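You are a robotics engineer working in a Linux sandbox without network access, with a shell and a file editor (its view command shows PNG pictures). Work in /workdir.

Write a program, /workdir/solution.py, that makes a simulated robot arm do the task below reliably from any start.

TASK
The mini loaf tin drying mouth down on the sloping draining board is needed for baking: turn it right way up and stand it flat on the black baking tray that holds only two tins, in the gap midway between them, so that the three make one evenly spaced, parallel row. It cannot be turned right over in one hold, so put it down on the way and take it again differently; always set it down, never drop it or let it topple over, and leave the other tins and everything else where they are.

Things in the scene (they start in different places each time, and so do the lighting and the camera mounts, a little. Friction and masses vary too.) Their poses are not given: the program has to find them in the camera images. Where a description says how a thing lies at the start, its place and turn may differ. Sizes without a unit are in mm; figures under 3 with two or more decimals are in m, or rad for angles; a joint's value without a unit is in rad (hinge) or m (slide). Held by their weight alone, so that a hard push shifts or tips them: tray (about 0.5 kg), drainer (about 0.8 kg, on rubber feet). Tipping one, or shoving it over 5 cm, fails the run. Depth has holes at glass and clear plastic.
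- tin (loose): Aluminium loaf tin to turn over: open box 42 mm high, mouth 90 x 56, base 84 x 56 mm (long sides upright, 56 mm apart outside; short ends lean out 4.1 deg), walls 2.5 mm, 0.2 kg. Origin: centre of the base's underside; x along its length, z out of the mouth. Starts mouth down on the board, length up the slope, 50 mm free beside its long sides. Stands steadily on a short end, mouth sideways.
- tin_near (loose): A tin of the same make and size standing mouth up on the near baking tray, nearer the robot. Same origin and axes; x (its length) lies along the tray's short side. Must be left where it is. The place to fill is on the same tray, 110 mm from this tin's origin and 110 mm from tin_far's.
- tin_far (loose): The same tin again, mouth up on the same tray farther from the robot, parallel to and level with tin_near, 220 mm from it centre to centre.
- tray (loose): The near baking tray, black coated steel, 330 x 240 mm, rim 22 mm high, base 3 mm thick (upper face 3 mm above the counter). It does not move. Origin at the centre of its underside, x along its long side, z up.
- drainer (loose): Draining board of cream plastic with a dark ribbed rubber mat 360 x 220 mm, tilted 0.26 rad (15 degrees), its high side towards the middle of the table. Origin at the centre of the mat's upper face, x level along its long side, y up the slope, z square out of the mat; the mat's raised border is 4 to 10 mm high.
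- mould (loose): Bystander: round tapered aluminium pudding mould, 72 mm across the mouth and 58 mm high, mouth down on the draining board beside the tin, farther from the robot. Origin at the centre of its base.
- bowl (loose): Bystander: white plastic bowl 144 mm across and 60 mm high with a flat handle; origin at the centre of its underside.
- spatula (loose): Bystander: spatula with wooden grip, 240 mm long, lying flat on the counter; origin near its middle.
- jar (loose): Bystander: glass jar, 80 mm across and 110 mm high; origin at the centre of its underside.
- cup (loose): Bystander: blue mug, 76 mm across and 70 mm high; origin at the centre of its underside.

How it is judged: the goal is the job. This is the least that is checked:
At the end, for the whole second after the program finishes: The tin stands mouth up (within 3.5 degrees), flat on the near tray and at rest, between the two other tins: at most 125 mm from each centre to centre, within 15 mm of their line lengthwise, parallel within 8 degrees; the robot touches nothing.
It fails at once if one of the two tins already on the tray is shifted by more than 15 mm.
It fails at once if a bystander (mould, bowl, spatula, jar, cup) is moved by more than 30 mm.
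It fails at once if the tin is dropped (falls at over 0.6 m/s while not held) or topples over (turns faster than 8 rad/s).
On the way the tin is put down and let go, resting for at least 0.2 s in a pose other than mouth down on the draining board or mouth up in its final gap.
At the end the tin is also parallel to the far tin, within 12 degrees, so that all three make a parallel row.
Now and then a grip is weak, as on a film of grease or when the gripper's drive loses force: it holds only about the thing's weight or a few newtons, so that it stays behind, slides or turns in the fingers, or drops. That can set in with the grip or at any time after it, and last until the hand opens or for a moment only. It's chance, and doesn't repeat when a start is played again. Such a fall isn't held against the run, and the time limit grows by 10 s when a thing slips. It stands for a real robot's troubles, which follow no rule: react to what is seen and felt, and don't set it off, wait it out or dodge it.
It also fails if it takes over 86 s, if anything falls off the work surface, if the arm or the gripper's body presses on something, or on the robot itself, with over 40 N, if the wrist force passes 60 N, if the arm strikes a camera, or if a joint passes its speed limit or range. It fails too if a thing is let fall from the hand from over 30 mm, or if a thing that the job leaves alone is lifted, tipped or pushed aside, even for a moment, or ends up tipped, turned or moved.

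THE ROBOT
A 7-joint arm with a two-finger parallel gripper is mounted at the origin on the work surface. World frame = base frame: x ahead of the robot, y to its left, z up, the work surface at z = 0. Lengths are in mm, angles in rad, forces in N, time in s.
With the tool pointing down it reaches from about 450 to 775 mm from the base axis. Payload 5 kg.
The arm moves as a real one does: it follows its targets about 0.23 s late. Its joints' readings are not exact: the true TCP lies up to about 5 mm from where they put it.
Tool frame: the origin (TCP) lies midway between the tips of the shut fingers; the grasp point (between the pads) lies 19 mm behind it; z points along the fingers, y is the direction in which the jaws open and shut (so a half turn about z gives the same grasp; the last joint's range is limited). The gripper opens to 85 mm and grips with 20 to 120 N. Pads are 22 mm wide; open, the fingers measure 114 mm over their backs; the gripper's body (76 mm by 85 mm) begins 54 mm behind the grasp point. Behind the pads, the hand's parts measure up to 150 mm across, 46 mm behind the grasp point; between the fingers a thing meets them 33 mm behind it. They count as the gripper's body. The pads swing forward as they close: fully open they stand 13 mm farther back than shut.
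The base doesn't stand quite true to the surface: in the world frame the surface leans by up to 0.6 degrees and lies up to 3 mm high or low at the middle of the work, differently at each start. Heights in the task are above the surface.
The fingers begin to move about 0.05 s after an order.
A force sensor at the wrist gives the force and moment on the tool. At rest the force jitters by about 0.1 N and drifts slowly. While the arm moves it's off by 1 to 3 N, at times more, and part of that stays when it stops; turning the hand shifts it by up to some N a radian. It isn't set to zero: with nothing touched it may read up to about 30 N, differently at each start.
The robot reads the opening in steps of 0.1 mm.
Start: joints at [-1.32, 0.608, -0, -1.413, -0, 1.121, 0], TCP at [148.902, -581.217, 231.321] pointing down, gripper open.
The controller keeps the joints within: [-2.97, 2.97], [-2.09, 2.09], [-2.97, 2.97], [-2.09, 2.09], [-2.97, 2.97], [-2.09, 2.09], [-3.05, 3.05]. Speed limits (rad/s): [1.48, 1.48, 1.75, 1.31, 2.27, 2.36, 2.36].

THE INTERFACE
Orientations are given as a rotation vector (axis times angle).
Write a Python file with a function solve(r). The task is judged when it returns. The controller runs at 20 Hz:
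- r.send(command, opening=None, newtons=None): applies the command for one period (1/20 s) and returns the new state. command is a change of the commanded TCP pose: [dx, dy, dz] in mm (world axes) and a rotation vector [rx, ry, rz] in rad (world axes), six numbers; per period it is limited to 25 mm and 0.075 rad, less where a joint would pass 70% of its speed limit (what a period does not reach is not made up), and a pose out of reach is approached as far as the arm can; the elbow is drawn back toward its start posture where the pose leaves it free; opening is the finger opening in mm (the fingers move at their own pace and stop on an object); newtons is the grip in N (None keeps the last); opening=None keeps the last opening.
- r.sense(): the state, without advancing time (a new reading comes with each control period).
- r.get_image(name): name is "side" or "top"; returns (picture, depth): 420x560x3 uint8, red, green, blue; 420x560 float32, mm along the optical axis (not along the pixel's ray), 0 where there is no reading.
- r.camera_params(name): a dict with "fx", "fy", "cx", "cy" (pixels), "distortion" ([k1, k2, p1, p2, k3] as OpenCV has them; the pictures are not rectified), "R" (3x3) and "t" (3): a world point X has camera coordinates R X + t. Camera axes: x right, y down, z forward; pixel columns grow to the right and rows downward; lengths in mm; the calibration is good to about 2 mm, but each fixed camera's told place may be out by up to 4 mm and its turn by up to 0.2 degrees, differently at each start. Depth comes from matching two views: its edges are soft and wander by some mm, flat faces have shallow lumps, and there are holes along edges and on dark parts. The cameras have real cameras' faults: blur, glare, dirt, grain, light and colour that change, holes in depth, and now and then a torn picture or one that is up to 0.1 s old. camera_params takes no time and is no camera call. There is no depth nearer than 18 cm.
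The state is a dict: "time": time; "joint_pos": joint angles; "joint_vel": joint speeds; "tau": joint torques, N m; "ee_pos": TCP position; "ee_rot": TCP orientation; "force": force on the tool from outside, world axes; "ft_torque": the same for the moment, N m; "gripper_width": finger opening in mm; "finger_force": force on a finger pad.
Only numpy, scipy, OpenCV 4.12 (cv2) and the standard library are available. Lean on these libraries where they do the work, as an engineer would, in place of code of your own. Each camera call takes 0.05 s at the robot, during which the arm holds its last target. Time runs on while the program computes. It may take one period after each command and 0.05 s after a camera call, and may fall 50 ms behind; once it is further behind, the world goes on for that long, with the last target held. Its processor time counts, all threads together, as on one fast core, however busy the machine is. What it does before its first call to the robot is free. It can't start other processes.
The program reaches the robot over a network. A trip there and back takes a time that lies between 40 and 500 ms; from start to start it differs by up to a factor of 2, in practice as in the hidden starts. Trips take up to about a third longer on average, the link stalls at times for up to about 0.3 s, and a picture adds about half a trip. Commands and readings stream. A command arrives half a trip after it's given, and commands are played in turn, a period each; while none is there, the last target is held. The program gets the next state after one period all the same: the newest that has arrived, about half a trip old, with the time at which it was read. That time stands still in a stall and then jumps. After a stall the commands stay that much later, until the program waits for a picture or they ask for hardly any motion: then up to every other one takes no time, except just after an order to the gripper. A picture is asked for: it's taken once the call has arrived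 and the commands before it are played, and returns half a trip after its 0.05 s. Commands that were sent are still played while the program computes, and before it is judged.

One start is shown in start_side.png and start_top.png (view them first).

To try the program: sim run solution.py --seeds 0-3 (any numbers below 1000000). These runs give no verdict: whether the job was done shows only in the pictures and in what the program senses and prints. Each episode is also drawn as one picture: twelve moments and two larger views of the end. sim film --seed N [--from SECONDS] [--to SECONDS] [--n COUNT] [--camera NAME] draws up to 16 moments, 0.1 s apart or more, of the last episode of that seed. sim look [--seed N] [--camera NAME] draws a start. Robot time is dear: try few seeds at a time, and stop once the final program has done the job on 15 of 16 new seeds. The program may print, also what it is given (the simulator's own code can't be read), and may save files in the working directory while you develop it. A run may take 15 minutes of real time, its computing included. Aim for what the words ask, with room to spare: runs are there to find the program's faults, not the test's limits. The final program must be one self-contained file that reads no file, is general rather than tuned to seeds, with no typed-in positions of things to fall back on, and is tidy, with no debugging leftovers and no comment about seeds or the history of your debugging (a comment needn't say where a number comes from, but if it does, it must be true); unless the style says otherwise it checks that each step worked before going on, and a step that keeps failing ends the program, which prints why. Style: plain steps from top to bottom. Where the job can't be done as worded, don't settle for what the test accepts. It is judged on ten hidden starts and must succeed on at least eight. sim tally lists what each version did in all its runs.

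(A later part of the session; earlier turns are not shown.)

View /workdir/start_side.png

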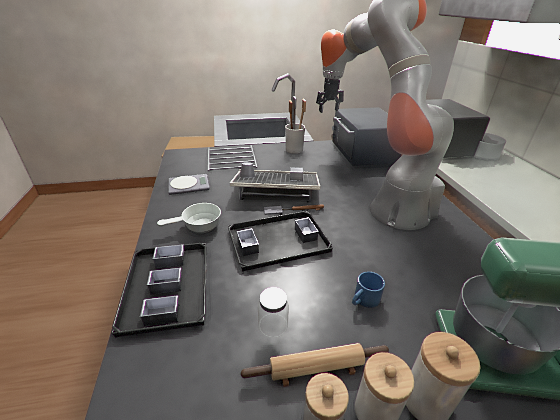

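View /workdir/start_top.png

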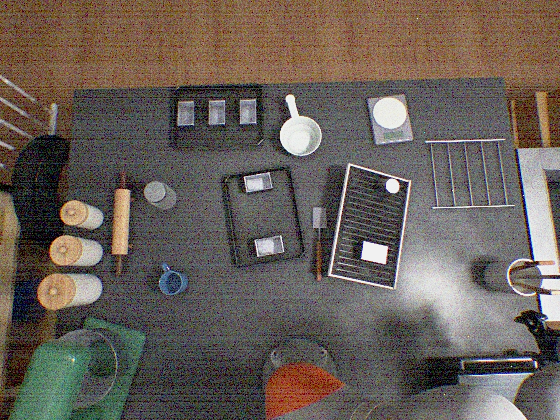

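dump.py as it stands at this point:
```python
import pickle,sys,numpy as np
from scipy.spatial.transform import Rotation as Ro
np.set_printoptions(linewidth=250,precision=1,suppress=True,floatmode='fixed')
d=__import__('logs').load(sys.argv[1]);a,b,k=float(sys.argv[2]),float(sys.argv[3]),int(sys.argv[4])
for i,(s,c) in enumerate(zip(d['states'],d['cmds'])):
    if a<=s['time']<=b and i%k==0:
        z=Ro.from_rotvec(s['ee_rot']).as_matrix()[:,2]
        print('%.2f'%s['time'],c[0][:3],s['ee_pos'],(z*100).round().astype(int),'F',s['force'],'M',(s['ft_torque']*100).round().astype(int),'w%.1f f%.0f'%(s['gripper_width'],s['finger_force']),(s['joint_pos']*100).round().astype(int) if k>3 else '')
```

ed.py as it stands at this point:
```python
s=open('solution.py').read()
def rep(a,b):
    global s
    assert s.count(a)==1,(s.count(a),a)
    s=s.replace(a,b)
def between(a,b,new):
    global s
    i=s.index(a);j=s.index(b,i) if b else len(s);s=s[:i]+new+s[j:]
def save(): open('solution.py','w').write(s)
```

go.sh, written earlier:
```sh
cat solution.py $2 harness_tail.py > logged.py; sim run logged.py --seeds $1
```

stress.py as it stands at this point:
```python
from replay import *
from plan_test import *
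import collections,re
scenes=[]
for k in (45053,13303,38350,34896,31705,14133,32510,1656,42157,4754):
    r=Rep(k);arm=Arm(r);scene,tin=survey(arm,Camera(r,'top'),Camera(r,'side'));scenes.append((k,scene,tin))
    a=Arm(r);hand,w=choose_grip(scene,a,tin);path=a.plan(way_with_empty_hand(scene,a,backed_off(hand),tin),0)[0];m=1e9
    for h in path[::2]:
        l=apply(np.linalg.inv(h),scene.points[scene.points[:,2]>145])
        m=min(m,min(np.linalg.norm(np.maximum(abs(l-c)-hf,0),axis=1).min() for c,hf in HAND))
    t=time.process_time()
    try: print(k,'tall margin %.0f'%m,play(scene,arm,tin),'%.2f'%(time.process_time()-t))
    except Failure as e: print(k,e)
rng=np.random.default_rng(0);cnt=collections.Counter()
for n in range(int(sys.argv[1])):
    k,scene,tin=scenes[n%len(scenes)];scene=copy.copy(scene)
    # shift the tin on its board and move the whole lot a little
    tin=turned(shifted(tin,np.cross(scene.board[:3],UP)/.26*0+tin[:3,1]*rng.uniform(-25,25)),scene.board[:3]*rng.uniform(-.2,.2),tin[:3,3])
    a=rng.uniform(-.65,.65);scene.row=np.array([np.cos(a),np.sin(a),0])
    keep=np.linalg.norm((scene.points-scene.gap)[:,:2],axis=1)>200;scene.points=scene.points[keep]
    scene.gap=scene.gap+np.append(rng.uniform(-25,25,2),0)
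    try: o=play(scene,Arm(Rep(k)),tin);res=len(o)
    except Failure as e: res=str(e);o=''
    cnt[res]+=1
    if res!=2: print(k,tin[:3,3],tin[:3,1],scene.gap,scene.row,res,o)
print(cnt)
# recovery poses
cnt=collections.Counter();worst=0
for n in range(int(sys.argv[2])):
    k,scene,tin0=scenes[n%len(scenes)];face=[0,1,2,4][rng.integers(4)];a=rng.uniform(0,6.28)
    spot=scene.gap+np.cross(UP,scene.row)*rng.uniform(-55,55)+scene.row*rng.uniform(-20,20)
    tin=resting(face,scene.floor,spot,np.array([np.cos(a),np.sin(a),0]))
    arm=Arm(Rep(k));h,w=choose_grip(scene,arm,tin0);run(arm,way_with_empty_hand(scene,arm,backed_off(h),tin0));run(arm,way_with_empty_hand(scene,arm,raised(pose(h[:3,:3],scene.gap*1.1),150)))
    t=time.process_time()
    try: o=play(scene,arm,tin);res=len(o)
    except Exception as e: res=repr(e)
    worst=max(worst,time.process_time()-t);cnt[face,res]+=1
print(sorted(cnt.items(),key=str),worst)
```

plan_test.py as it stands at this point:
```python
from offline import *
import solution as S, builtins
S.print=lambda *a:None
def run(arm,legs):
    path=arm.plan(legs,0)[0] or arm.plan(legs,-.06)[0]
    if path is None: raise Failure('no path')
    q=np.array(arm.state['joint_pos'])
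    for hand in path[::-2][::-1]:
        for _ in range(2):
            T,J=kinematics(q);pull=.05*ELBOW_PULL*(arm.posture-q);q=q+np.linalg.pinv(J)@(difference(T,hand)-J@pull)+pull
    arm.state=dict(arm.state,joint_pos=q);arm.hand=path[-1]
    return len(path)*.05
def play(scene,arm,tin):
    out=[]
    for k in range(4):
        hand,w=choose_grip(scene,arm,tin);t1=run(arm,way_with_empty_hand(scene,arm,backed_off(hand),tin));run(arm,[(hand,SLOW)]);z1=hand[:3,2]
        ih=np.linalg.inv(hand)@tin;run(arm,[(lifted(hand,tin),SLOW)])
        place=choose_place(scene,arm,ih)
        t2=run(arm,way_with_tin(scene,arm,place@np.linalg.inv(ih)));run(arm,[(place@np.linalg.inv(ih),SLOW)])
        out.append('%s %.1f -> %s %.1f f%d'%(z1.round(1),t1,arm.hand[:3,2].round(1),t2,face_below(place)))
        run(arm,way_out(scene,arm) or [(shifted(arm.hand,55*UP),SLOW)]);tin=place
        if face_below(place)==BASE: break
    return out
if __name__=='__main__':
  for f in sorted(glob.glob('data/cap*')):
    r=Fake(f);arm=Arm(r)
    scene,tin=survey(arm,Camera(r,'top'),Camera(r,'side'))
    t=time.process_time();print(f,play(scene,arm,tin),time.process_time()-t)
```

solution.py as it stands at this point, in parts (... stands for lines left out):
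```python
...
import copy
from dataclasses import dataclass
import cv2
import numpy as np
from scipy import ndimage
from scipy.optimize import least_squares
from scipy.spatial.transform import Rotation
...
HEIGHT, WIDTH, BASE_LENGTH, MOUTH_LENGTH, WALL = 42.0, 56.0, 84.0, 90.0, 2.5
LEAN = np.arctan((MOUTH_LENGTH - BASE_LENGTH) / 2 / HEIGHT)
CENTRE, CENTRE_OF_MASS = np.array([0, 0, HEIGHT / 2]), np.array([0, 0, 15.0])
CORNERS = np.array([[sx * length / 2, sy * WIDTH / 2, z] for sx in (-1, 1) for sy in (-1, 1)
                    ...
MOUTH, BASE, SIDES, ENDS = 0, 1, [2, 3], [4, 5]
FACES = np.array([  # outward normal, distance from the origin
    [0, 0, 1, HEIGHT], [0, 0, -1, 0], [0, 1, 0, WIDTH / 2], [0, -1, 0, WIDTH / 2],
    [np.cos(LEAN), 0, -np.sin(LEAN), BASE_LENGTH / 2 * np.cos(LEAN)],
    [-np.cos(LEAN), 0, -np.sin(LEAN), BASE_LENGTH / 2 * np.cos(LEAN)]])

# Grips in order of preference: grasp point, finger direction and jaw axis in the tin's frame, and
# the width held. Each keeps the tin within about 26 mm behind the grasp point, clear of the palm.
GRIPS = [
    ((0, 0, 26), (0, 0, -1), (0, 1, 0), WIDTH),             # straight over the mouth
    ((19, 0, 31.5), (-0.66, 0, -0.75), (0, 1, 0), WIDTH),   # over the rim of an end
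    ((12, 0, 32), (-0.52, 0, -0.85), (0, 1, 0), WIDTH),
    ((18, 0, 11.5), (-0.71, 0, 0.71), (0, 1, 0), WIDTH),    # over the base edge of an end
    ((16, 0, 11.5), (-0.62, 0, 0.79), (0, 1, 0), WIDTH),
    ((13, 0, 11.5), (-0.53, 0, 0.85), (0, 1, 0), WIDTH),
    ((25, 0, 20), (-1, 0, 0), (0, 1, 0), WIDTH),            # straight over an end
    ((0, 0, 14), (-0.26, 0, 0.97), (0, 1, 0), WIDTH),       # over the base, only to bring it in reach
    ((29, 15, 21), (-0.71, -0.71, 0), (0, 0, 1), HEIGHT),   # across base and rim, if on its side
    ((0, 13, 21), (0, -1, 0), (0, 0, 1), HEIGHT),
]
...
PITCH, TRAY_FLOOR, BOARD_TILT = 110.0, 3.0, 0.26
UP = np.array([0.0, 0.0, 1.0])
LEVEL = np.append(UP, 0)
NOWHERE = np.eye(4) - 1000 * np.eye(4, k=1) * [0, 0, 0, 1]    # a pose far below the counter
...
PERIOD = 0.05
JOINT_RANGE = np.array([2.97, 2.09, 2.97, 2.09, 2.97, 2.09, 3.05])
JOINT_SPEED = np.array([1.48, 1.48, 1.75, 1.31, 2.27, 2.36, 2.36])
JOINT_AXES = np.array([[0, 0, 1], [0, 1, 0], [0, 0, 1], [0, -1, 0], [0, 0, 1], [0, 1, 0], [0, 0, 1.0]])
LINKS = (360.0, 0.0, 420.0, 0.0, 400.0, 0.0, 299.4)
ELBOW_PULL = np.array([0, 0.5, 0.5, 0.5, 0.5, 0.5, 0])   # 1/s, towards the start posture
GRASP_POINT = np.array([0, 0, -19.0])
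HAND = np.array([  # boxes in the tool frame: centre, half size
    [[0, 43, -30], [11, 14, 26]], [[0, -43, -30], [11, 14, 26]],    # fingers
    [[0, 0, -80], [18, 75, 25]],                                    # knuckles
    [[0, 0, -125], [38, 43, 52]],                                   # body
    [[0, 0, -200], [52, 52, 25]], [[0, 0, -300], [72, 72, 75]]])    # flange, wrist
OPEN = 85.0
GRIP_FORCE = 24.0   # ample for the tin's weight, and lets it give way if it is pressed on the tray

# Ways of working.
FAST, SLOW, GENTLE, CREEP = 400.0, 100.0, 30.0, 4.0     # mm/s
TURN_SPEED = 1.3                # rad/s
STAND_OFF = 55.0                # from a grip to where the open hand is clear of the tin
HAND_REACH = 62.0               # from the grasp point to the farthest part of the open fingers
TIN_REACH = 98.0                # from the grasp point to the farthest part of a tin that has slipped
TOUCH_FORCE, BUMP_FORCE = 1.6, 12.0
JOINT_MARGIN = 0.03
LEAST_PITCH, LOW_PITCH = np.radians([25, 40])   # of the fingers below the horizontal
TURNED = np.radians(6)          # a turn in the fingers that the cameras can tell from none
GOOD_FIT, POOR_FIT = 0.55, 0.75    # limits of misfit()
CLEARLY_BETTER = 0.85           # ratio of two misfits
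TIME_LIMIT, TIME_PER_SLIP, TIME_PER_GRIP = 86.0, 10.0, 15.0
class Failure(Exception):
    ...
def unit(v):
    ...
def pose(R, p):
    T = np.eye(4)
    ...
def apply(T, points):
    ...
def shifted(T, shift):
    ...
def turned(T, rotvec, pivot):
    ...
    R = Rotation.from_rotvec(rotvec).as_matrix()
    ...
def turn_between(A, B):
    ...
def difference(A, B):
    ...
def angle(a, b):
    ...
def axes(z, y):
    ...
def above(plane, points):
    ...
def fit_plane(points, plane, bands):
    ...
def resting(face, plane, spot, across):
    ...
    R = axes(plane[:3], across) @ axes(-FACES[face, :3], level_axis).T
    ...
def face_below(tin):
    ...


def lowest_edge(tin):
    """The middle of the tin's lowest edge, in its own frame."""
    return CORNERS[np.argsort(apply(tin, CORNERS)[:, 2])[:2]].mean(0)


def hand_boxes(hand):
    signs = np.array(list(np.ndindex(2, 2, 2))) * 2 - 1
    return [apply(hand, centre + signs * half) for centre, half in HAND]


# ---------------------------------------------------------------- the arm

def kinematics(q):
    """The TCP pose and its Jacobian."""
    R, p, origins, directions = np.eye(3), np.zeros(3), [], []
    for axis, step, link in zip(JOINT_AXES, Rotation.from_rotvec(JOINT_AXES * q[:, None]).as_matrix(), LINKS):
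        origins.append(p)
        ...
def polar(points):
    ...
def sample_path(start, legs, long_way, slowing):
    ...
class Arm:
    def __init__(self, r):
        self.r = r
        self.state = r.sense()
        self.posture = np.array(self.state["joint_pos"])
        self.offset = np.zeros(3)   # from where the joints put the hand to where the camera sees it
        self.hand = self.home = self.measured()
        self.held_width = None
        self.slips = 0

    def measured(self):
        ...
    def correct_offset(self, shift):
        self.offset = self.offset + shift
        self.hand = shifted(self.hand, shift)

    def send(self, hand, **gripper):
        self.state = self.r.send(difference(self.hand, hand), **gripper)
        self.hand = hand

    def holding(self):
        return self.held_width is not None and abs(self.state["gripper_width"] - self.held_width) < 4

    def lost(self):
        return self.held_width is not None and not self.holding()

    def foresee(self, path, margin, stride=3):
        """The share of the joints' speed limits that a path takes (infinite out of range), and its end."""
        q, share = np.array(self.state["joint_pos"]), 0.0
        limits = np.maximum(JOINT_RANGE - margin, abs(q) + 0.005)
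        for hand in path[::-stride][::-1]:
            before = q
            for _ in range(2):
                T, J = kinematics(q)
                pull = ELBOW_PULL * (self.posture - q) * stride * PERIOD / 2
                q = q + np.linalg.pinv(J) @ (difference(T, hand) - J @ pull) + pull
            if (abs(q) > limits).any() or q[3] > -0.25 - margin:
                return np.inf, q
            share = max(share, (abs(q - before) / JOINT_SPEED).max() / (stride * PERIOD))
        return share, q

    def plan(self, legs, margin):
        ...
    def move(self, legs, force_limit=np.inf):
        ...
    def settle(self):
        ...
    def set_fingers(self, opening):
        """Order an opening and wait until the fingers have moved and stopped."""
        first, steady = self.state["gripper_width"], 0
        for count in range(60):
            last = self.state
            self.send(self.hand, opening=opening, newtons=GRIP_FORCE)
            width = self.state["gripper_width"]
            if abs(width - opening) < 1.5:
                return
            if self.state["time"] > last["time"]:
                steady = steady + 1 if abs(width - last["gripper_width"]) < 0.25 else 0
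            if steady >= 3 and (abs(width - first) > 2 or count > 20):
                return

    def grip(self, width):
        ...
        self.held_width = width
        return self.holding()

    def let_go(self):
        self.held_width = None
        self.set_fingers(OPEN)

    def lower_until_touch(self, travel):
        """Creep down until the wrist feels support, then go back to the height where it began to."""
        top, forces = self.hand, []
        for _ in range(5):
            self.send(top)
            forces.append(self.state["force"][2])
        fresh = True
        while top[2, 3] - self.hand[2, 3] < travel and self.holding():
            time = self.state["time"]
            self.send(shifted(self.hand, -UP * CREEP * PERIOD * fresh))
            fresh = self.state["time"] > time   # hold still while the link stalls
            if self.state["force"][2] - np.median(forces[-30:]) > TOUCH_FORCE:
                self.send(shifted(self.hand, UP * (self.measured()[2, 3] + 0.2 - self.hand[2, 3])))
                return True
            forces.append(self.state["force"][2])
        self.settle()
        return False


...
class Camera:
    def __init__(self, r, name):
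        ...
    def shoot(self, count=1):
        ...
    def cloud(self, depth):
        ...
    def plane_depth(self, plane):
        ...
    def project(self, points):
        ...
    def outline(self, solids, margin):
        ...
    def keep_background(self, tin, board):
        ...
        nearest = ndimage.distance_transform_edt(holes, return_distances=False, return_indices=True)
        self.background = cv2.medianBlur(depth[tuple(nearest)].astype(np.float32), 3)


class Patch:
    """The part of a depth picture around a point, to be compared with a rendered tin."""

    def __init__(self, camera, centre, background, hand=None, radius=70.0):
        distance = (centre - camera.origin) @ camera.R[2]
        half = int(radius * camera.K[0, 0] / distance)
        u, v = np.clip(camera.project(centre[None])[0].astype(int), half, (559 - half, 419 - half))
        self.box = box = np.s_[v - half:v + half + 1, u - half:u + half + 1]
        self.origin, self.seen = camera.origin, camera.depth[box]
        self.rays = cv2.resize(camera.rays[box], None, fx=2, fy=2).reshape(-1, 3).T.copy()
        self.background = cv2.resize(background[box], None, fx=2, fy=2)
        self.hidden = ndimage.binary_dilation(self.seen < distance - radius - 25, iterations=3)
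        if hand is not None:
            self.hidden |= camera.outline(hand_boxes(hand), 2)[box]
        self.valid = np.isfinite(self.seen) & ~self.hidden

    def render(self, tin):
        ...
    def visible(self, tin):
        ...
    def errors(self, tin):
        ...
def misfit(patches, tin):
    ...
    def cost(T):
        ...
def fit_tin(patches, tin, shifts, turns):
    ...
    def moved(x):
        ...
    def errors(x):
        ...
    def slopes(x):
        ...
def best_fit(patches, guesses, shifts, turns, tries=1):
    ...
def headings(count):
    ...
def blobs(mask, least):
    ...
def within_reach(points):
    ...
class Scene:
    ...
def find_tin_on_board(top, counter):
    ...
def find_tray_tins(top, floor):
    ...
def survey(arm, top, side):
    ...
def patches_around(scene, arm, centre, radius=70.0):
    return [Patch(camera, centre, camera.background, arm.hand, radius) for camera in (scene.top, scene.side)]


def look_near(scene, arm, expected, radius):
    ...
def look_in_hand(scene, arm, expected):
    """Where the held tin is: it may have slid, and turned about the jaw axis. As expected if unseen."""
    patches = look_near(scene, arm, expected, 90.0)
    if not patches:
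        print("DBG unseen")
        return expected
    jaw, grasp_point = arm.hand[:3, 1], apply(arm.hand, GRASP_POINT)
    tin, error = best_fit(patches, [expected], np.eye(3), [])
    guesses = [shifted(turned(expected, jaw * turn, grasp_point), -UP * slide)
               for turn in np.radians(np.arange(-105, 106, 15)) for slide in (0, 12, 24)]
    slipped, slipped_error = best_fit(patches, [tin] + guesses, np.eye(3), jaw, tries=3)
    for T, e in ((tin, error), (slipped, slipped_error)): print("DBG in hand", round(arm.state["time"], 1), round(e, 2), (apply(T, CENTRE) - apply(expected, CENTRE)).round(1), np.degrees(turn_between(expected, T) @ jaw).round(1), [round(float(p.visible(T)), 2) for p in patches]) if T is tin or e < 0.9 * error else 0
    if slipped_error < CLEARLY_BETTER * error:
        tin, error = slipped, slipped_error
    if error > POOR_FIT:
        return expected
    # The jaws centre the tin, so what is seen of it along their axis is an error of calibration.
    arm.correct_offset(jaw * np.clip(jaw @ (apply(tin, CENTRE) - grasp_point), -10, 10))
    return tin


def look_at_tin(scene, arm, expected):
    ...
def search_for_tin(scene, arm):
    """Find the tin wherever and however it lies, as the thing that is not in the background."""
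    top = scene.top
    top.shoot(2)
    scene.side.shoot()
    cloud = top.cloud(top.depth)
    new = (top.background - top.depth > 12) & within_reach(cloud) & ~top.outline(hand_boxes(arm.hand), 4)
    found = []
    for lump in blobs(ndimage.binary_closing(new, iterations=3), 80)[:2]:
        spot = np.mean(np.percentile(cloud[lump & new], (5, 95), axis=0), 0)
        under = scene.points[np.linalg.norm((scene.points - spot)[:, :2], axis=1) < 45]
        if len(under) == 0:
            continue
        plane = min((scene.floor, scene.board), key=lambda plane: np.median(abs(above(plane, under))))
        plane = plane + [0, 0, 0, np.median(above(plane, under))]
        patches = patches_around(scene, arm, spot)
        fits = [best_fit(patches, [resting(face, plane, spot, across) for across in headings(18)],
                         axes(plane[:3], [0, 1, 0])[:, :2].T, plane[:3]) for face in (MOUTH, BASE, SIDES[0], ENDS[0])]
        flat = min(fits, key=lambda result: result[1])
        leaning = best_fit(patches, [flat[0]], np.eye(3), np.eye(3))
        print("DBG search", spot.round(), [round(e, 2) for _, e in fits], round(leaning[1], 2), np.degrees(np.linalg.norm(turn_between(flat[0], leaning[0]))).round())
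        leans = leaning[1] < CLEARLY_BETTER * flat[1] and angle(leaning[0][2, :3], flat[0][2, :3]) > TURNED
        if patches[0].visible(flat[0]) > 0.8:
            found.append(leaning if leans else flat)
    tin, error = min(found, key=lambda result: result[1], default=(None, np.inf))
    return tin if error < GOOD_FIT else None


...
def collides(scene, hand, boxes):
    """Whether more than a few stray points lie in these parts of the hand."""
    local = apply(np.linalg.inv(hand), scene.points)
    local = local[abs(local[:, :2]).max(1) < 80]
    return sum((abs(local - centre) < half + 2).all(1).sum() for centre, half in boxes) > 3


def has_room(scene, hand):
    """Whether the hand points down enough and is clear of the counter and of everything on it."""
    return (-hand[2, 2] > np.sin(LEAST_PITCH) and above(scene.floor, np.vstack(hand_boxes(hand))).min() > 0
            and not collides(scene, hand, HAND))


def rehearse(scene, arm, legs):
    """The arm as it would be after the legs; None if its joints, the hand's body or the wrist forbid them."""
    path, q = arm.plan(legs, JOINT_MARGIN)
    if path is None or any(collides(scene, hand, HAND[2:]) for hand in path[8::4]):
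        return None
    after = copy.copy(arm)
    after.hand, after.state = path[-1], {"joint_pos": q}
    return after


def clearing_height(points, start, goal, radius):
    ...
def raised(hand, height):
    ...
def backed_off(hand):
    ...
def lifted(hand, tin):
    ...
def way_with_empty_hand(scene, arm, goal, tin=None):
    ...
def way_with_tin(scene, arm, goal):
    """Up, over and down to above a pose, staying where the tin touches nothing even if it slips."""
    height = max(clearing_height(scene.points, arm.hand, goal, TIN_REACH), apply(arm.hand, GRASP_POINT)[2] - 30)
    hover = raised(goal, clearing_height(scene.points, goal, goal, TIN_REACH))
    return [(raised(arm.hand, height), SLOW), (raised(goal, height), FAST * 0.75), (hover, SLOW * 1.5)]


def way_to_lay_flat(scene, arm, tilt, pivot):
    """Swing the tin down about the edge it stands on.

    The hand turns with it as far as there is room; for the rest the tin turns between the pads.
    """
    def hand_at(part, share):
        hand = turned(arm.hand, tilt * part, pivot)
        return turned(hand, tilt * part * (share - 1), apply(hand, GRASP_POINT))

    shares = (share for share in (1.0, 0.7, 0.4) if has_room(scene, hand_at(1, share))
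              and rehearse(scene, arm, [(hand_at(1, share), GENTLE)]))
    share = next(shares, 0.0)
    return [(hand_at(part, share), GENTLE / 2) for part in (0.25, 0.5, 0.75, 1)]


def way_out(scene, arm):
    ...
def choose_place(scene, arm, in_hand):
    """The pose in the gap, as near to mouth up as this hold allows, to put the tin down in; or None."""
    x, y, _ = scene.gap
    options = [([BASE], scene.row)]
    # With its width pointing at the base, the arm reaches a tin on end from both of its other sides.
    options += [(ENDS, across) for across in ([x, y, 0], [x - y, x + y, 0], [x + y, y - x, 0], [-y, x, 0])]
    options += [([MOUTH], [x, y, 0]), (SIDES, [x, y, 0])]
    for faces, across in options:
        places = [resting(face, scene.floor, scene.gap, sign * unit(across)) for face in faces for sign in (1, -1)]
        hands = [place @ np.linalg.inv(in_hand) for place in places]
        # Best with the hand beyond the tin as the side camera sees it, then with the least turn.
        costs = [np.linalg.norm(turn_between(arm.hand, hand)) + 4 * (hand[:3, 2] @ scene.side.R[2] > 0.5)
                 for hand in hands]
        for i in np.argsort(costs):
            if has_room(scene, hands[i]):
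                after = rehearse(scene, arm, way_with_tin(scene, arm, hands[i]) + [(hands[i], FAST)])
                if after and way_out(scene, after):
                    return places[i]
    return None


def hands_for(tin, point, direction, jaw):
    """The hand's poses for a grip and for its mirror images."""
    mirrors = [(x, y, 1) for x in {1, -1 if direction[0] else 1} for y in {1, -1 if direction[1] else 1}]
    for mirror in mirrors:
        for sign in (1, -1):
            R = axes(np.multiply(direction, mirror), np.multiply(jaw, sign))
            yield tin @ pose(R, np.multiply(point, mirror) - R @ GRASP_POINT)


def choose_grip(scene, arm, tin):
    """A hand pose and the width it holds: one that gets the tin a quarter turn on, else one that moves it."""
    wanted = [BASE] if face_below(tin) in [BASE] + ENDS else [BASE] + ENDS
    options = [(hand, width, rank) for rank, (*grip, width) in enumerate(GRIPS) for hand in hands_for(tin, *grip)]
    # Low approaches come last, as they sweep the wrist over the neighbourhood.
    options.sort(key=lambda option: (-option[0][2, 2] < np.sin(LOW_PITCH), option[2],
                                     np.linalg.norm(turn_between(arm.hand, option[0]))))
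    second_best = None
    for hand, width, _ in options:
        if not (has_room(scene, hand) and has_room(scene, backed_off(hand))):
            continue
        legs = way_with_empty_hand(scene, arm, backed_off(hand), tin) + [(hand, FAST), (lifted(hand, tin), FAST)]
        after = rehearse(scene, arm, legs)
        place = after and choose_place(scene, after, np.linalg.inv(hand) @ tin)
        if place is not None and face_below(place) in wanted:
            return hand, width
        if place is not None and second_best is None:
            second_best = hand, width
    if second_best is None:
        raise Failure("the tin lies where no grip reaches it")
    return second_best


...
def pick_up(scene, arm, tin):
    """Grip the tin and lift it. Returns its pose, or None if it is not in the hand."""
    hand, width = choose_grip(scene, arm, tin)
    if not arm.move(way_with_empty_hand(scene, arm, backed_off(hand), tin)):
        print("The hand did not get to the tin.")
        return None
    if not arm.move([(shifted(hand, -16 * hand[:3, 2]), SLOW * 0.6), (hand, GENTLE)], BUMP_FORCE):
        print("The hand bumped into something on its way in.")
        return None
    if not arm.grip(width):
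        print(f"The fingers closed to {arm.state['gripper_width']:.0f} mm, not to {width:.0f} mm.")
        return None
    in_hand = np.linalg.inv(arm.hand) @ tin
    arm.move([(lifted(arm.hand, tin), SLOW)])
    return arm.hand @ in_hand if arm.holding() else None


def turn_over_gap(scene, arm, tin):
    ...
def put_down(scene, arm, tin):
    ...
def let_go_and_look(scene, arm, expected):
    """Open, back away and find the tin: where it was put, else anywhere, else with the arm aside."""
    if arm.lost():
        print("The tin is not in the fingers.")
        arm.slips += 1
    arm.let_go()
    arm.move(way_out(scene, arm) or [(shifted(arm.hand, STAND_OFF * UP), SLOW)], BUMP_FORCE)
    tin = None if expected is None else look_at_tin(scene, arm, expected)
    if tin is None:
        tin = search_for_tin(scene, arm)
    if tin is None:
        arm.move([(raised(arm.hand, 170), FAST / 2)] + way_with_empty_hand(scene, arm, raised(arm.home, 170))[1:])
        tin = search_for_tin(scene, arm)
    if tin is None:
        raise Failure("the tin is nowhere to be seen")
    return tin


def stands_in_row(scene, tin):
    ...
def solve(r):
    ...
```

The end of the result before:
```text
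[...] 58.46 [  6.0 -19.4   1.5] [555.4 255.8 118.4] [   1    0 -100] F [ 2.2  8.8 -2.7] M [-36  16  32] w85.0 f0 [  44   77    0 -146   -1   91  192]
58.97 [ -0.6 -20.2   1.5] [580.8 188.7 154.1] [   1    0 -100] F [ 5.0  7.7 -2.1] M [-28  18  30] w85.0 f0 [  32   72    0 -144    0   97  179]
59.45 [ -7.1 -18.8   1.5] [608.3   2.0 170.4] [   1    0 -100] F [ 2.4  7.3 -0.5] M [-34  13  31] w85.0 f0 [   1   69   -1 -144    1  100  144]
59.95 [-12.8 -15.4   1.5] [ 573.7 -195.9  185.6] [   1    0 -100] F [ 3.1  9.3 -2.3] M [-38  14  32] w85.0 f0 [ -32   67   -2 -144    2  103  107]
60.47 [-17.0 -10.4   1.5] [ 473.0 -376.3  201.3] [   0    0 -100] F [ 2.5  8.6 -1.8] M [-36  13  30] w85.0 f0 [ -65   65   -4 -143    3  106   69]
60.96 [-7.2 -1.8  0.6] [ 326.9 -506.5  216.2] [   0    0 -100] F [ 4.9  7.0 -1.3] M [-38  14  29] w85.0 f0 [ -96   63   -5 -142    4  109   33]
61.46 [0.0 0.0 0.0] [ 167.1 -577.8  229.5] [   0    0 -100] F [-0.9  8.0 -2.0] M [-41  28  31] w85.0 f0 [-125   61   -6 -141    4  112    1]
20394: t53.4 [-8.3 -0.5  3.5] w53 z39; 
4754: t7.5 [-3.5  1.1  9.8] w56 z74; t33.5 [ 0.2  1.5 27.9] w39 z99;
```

```bash
cd /workdir; python dump.py 20394 52.0 53.7 1 | cut -c1-130; cat > edit6.py <<'E'
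from ed import *
import ed
rep('''    ((18, 0, 11.5), (-0.71''','''    ((0, 26.75, 32), (0, 0, -1), (0, 1, 0), WALL),          # by one long wall, if it stands close to something
    ((18, 0, 11.5), (-0.71''')
between('HAND = np.array([','GRIP_FORCE =','''BODY = np.array([   # boxes in the tool frame: centre, half size
    [[0, 0, -80], [18, 75, 25]],    # knuckles
    [[0, 0, -125], [38, 43, 52]],   # gripper
    [[0, 0, -200], [52, 52, 25]],   # flange
    [[0, 0, -300], [72, 72, 75]]])  # wrist
FINGER = 14.5       # thickness
PLAY = 29.0         # by which the fingers open wider than what they are to hold
''')
between('def hand_boxes','# ---------------------------------------------------------------- the arm','''def hand_parts(width):
    """The hand as boxes, the fingers anywhere between holding this width and open for it."""
    half = (PLAY / 2 + FINGER) / 2
    fingers = [[[0, side * (width / 2 + half), -26 - width / 14], [11, half, 26]] for side in (1, -1)]
    return np.concatenate([fingers, BODY])


def hand_corners(hand, width):
    signs = np.array(list(np.ndindex(2, 2, 2))) * 2 - 1
    return [apply(hand, centre + signs * half) for centre, half in hand_parts(width)]


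''')
rep('''        self.held_width = None
        self.slips = 0''','''        self.width = WIDTH          # of the part of the tin that the fingers are set for
        self.gripping = False
        self.slips = 0''')
between('    def holding','    def foresee','''    def holding(self):
        return self.gripping and abs(self.state["gripper_width"] - self.width) < min(4.0, 0.75 * self.width)

    def lost(self):
        return self.gripping and not self.holding()

''')
between('    def grip(','    def lower_until','''    def open(self):
        self.gripping = False
        self.set_fingers(self.width + PLAY)

    def grip(self):
        self.set_fingers(0.0)
        self.gripping = True
        return self.holding()

''')
rep('''            if abs(width - opening) < 1.5:
''','''            if abs(width - opening) < 0.5:
''')
rep('background, hand=None, radius','background, arm=None, radius')
rep('''        if hand is not None:
            self.hidden |= camera.outline(hand_boxes(hand), 2)[box]''','''        if arm is not None:
            self.hidden |= camera.outline(hand_corners(arm.hand, arm.width), 2)[box]''')
rep('camera.background, arm.hand, radius)','camera.background, arm, radius)')
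rep('hand_boxes(arm.hand), 4','hand_corners(arm.hand, arm.width), 4')
rep('jaw @ (apply(tin, CENTRE) - grasp_point)','jaw @ (apply(tin, CENTRE) - apply(expected, CENTRE))')
rep('# The jaws centre the tin, so what is seen of it along their axis','# The jaws fix the tin along their axis, so a shift seen that way')
between('def has_room','def rehearse','''def has_room(scene, hand, width):
    """Whether the hand points down enough and is clear of the counter and of everything on it."""
    return (-hand[2, 2] > np.sin(LEAST_PITCH) and above(scene.floor, np.vstack(hand_corners(hand, width))).min() > 0
            and not collides(scene, hand, hand_parts(width)))


''')
rep('HAND[2:]','BODY')
rep('has_room(scene, hand_at(1, share))','has_room(scene, hand_at(1, share), arm.width)')
rep('has_room(scene, hands[i])','has_room(scene, hands[i], arm.width)')
rep('has_room(scene, hand) and has_room(scene, backed_off(hand))','has_room(scene, hand, width) and has_room(scene, backed_off(hand), width)')
rep('''        place = after and choose_place(scene, after, np.linalg.inv(hand) @ tin)
''','''        if after is None:
            continue
        after.width = width
        place = choose_place(scene, after, np.linalg.inv(hand) @ tin)
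''')
rep('''    mirrors = [(x, y, 1) for x in {1, -1 if direction[0] else 1} for y in {1, -1 if direction[1] else 1}]
    for mirror in mirrors:
''','''    xs, ys = ((1, -1) if point[i] or direction[i] else (1,) for i in (0, 1))
    for mirror in [(x, y, 1) for x in xs for y in ys]:
''')
rep('apply(arm.hand, GRASP_POINT)[2] - 30)','apply(arm.hand, GRASP_POINT)[2])')
rep('''    hand, width = choose_grip(scene, arm, tin)
''','''    hand, arm.width = choose_grip(scene, arm, tin)
    arm.open()
''')
rep('arm.grip(width)','arm.grip()');rep('not to {width:.0f}','not to {arm.width:.0f}')
rep('arm.let_go()','arm.open()')
save()
E
python edit6.py
sed -i 's/for c,hf in HAND/for c,hf in hand_parts(56)/' stress.py; sed -i 's/hand,w=choose_grip(scene,arm,tin);/hand,arm.width=choose_grip(scene,arm,tin);/' plan_test.py
sed -i 's/rng.uniform(-20,20)/rng.uniform(-35,35)/' stress.py
OMP_NUM_THREADS=1 python stress.py 20 80 | tail -2
cat > inject.py <<'E'

# test harness only
_key = lambda arm: int(abs(arm.r.camera_params('top')['t'][0]) * 1000)
_count = {'pick': 0, 'look': 0, 'put': 0}
_pick, _look, _put = pick_up, look_in_hand, put_down
def pick_up(scene, arm, tin):
    _count['pick'] += 1; _count['look'] = 0
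    tin = _pick(scene, arm, tin)
    if tin is not None and (_key(arm), _count['pick']) == (39074, 2):      # firm grip, tin 30 degrees off
        jaw = arm.hand[:3, 1] * np.sign(np.cross(arm.hand[:3, 1], arm.hand[:3, 2])[2])
        tin = turned(tin, jaw * np.radians(-30), apply(arm.hand, GRASP_POINT)); print('INJECT false belief')
    return tin
def look_in_hand(scene, arm, expected):
    _count['look'] += 1
    if _count['look'] == 1 and (_key(arm), _count['pick']) in ((13178, 2), (42157, 1)):   # loose until the hand opens
        w, log = 54.6, []
        while arm.state['finger_force'] > 3.5 and w < 57:
            w += 0.05 if arm.state['finger_force'] > 10 else 0.008
            arm.send(arm.hand, opening=w); log.append((round(w, 2), round(arm.state['finger_force'], 1)))
        for _ in range(10): arm.send(arm.hand)
        print('INJECT loose', log[::6], arm.state['finger_force'], arm.state['gripper_width'])
    return _look(scene, arm, expected)
def put_down(scene, arm, tin):
    _count['put'] += 1
    if (_key(arm), _count['put']) == (20394, 2):    # put it down crowding the far tin
        scene = copy.copy(scene); scene.gap = scene.gap + 38 * scene.row * np.sign(scene.row[0]) * 0.55
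        out = _put(scene, arm, tin)
        arm.move([(shifted(arm.hand, 3 * UP), GENTLE)]); d = 12 * scene.row * np.sign(scene.row[0])
        arm.move([(shifted(arm.hand, d), GENTLE)]); arm.lower_until_touch(6); print('INJECT crowd')
        arm.set_fingers(61); arm.move([(shifted(arm.hand, 45 * UP), GENTLE * 2)])
        arm.gripping = False; arm.move([(shifted(arm.hand, 45 * UP), GENTLE * 2)])
        return shifted(out, d)
    return _put(scene, arm, tin)
E
sed -i 's/arm.set_fingers(61);/arm.gripping = False; arm.set_fingers(61);/' inject.py
time sh go.sh 12-14 inject.py | grep -v -e peaks.\\[ -e DBG.board -e side.shift
```

```text
52.02 [0.0 0.0 0.0] [556.0 255.7  10.0] [   1    0 -100] F [ 2.3  8.0 -1.9] M [-36  17  30] w61.1 f0 
52.04 [0.0 0.0 0.0] [555.9 255.7  10.0] [   1    0 -100] F [ 1.1  8.1 -2.2] M [-34  21  31] w57.4 f0 
52.12 [0.0 0.0 0.0] [556.1 255.8  10.1] [   1    0 -100] F [2.2 8.2 2.8] M [-31  30  32] w55.9 f25 
52.17 [0.0 0.0 0.0] [556.1 255.8  10.1] [   1    0 -100] F [2.2 8.1 2.8] M [-33  30  31] w55.9 f25 
52.22 [0.0 0.0 0.0] [556.1 255.8  10.1] [   1    0 -100] F [ 1.8  7.7 -1.6] M [-41  31  12] w55.6 f31 
52.25 [0.0 0.0 0.0] [556.1 255.8  10.1] [   1    0 -100] F [2.5 8.0 0.6] M [-33  20  31] w55.6 f31 
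52.30 [0.0 0.0 0.0] [556.1 255.8  10.1] [   1    0 -100] F [2.3 8.0 0.6] M [-33  23  31] w55.6 f31 
52.36 [0.0 0.0 0.0] [556.1 255.8  10.0] [   1    0 -100] F [2.3 8.1 0.5] M [-34  23  31] w55.6 f31 
52.41 [0.0 0.0 0.2] [556.1 255.8  10.1] [   1    0 -100] F [2.4 8.0 0.7] M [-35  22  31] w55.6 f31 
52.47 [0.0 0.0 0.8] [556.1 255.8  10.0] [   1    0 -100] F [2.4 8.0 0.6] M [-34  23  28] w55.6 f31 
52.49 [0.0 0.0 1.8] [556.1 255.8  10.1] [   1    0 -100] F [2.3 8.2 0.6] M [-34  24  33] w55.6 f31 
52.54 [0.0 0.0 2.9] [556.1 255.8  10.1] [   1    0 -100] F [2.3 8.0 0.7] M [-34  22  33] w55.6 f31 
52.58 [0.0 0.0 3.9] [556.1 255.8  10.1] [   1    0 -100] F [2.2 8.0 0.5] M [-35  24  31] w55.6 f31 
52.66 [0.0 0.0 4.5] [556.1 255.8  10.1] [   1    0 -100] F [2.3 8.1 0.7] M [-36  24  32] w55.6 f31 
52.72 [0.0 0.0 4.7] [556.1 255.8  10.1] [   1    0 -100] F [2.3 8.1 0.7] M [-35  23  30] w55.6 f31 
52.77 [0.0 0.0 4.7] [556.1 255.8  10.1] [   1    0 -100] F [2.4 8.2 0.4] M [-35  20  29] w55.6 f31 
52.81 [0.0 0.0 4.7] [556.1 255.8  10.1] [   1    0 -100] F [ 2.8  8.1 -1.4] M [-32  15  32] w55.6 f30 
52.85 [0.0 0.0 4.7] [556.0 255.7  10.1] [   1    0 -100] F [ 2.3  8.0 -3.4] M [-35  16  31] w55.6 f30 
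52.90 [0.0 0.0 4.7] [555.9 255.7  10.5] [   1    0 -100] F [ 2.2  7.7 -4.3] M [-34  17  31] w55.6 f30 
52.95 [0.0 0.0 4.5] [555.9 255.7  11.3] [   1    0 -100] F [ 2.3  7.8 -5.0] M [-35  18  30] w55.6 f29 
53.02 [0.0 0.0 3.9] [555.9 255.7  13.4] [   1    0 -100] F [ 2.2  7.5 -4.5] M [-35  18  31] w55.6 f27 
53.07 [0.0 0.0 2.9] [555.8 255.7  15.9] [   1    0 -100] F [ 3.0  8.0 -4.6] M [-36  21  31] w55.6 f26 
53.12 [0.0 0.0 1.8] [555.9 255.7  18.9] [   1    0 -100] F [ 3.1  7.8 -3.8] M [-33  19  30] w55.5 f26 
53.16 [0.0 0.0 0.8] [555.9 255.7  21.8] [   1    0 -100] F [ 2.8  7.7 -4.8] M [-36  22  30] w55.5 f26 
53.21 [0.0 0.0 0.2] [555.9 255.7  25.7] [   1    0 -100] F [ 1.3  8.1 -5.1] M [-34  21  29] w55.4 f26 
53.25 [0.0 0.0 0.0] [556.0 255.7  29.1] [   1    0 -100] F [ 1.7  7.4 -4.3] M [-35  19  29] w55.2 f26 
53.30 [0.0 0.0 0.0] [556.0 255.7  33.4] [   1    0 -100] F [ 2.2  6.7 -3.9] M [-34  18  28] w55.1 f26 
53.34 [0.0 0.0 0.0] [556.0 255.7  37.1] [   1    0 -100] F [ 0.8  7.4 -2.6] M [-36  20  31] w54.6 f26 
53.37 [0.0 0.0 0.0] [556.0 255.7  39.3] [   1    0 -100] F [-5.8  7.2  1.6] M [-51 219  29] w53.2 f6 
53.42 [0.0 0.0 0.0] [556.0 255.8  43.6] [   1    0 -100] F [ 1.2  7.6 -2.9] M [-36  17  31] w45.6 f0 
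53.52 [0.0 0.0 0.0] [556.1 255.8  51.3] [   1    0 -100] F [ 1.6  7.8 -0.3] M [-35  15  29] w30.0 f0 
53.57 [0.0 0.0 0.0] [556.1 255.8  54.2] [   1    0 -100] F [ 1.8  8.3 -1.5] M [-37  17  30] w22.0 f0 
53.61 [0.0 0.0 0.0] [556.1 255.8  56.0] [   1    0 -100] F [ 2.0  7.6 -1.2] M [-36  18  29] w15.2 f0 
53.67 [0.0 0.0 0.0] [556.1 255.8  58.0] [   1    0 -100] F [ 1.8  7.7 -1.4] M [-36  18  30] w5.8 f0 
Counter({2: 20})
[((0, 2), 24), ((1, 1), 16), ((2, "Failure('the tin lies where no grip reaches it')"), 6), ((2, 2), 7), ((2, 3), 2), ((2, 4), 3), ((4, 1), 14), ((4, 2), 8)] 3.0935135779999996
seed 12: ran (94.13 s, 1.91 s of it while the program computed)
  peaks (forces smoothed over 0.04 s; joint_speed as a share of its limit): {'wrist_N': 46.55, 'joint_speed': 0.63}
  printed:
    log 20394
    DBG tin [ 503. -221.  108.] gap [539. 291.   4.] [-1.    0.06 -0.01]
    DBG row [ -35.2 -512.1  104.4] 17.7
    The tin is not in the fingers.
    DBG search [ 519. -255.   85.] [np.float64(0.34), np.float64(0.49), np.float64(0.67), np.float64(0.92)] 0.33 3.0
    DBG search [ 511. -219.   94.] [np.float64(0.28), np.float64(0.59), np.float64(0.66), np.float64(0.95)] 0.28 2.0
    DBG row [ -26.4 -511.8  103.8] 16.0
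    DBG in hand 31.2 0.29 [ 3.9  1.4 -2.8] 0.0 [0.34, 0.58]
    DBG touch True 37.3 -0.3
    DBG in hand 37.3 0.38 [ 0.4  1.8 -1. ] 0.0 [0.38, 0.47]
    DBG at rest 40.7 0.23 [-0.7  1.3  0. ] 0.4 [0.96, 1.0]
    DBG row [  9.3 -15.2  41.6] 32.3
    DBG in hand 53.4 0.24 [ 0.7  1.7 -1.9] 0.0 [0.51, 0.77]
    DBG touch True 60.2 -0.8
    DBG in hand 60.2 0.38 [ 0.6  0.9 -1.5] 0.0 [0.5, 0.72]
    INJECT crowd
    DBG at rest 71.3 0.39 [0.8 1.2 0. ] -1.1 [0.61, 1.0]
    DBG row [34.3  0.1 -0.1] 1.1
    DBG in hand 81.6 0.39 [-3.1 -0.4 -0.7] 0.0 [0.39]
    DBG touch True 88.5 0.2
    DBG in hand 88.5 0.52 [-0.8  0.7  0.4] 0.0 [0.38]
    DBG at rest 91.6 0.31 [0.5 0.3 0. ] -0.7 [0.73]
    DBG row [-0.3  1.  -0.4] 0.7
    Done: the tin stands mouth up in the row.
seed 13: ran (68.91 s, 2.02 s of it while the program computed)
  peaks (forces smoothed over 0.04 s; joint_speed as a share of its limit): {'wrist_N': 17.55, 'joint_speed': 0.62}
  printed:
    log 39074
    DBG tin [ 356. -306.   98.] gap [492. 281.   6.] [ 1.    0.04 -0.  ]
    DBG row [-136.  -586.8   92.6] 2.2
    DBG in hand 14.1 0.26 [4.  4.6 1.6] 0.0 [0.47, 0.5]
    DBG touch True 20.0 -1.2
    DBG in hand 20.0 0.34 [-0.3  2.   0.5] 0.0 [0.53, 0.39]
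    DBG at rest 23.6 0.19 [0.2 0.1 0. ] -0.1 [1.0, 0.99]
    DBG row [ 10.3 -16.2  41. ] 27.5
    The tin is not in the fingers.
    DBG search [494. 285.  57.] [np.float64(1.03), np.float64(1.07), np.float64(0.77), np.float64(0.22)] 0.19 2.0
    DBG row [  8.8 -17.9  41. ] 30.0
    The tin is not in the fingers.
    DBG search [491. 281.  57.] [np.float64(0.99), np.float64(1.04), np.float64(0.77), np.float64(0.18)] 0.17 2.0
    DBG row [  7.9 -18.9  41. ] 30.9
    DBG in hand 57.0 0.22 [-1.3  0.4 -3.6] 0.0 [0.5, 0.74]
    DBG touch True 63.5 -0.9
    DBG in hand 63.5 0.43 [ 0.6 -0.1 -0.1] 0.0 [0.48, 0.65]
    DBG at rest 66.6 0.32 [ 0.6 -0.3  0. ] -0.3 [0.72, 1.0]
    DBG row [ 1.1 -0.4 -0.9] 0.3
    Done: the tin stands mouth up in the row.
seed 14: ran (58.22 s, 1.57 s of it while the program computed)
  peaks (forces smoothed over 0.04 s; joint_speed as a share of its limit): {'wrist_N': 10.13, 'joint_speed': 0.61}
  printed:
    log 13178
    DBG tin [ 481. -251.  107.] gap [463. 319.   4.] [0.99 0.13 0.  ]
    DBG row [  18.3 -569.9  103.1] 3.8
    The tin is not in the fingers.
    DBG search [ 495. -286.   84.] [np.float64(0.29), np.float64(0.46), np.float64(0.64), np.float64(0.96)] 0.28 3.0
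    DBG search [ 487. -250.   95.] [np.float64(0.27), np.float64(0.58), np.float64(0.64), np.float64(0.92)] 0.26 3.0
    DBG row [  24.2 -571.5  102.3] 5.4
    INJECT loose [(54.65, 25.9), (54.95, 25.9), (55.25, 33.2), (55.55, 32.5), (55.85, 23.8), (56.15, 7.8)] 0.0 56.13399999999999
    DBG in hand 31.6 0.31 [  4.2   4.9 -36.8] 0.0 [0.33, 0.71]
    DBG at rest 34.6 0.22 [-0.6 -1.2  0. ] -1.9 [0.91, 1.0]
    DBG row [ 14.7 -13.8  41.8] 25.3
    DBG in hand 46.8 0.23 [-3.2  2.4 -3.3] 0.0 [0.51, 0.72]
    DBG touch True 53.1 -1.1
    DBG in hand 53.1 0.47 [ 1.8 -0.1 -0.3] 0.0 [0.5, 0.64]
    DBG at rest 56.0 0.34 [ 0.1 -1.4  0. ] -0.9 [0.71, 1.0]
    DBG row [ 1.9 -1.5 -0.2] 0.9
    Done: the tin stands mouth up in the row.
seed 12 drawn, picture: /workdir/pics/film_32_12.png
seed 13 drawn, picture: /workdir/pics/film_32_13.png
seed 14 drawn, picture: /workdir/pics/film_32_14.png
3 run

real	4m7.758s
user	0m0.049s
sys	0m0.028s
```

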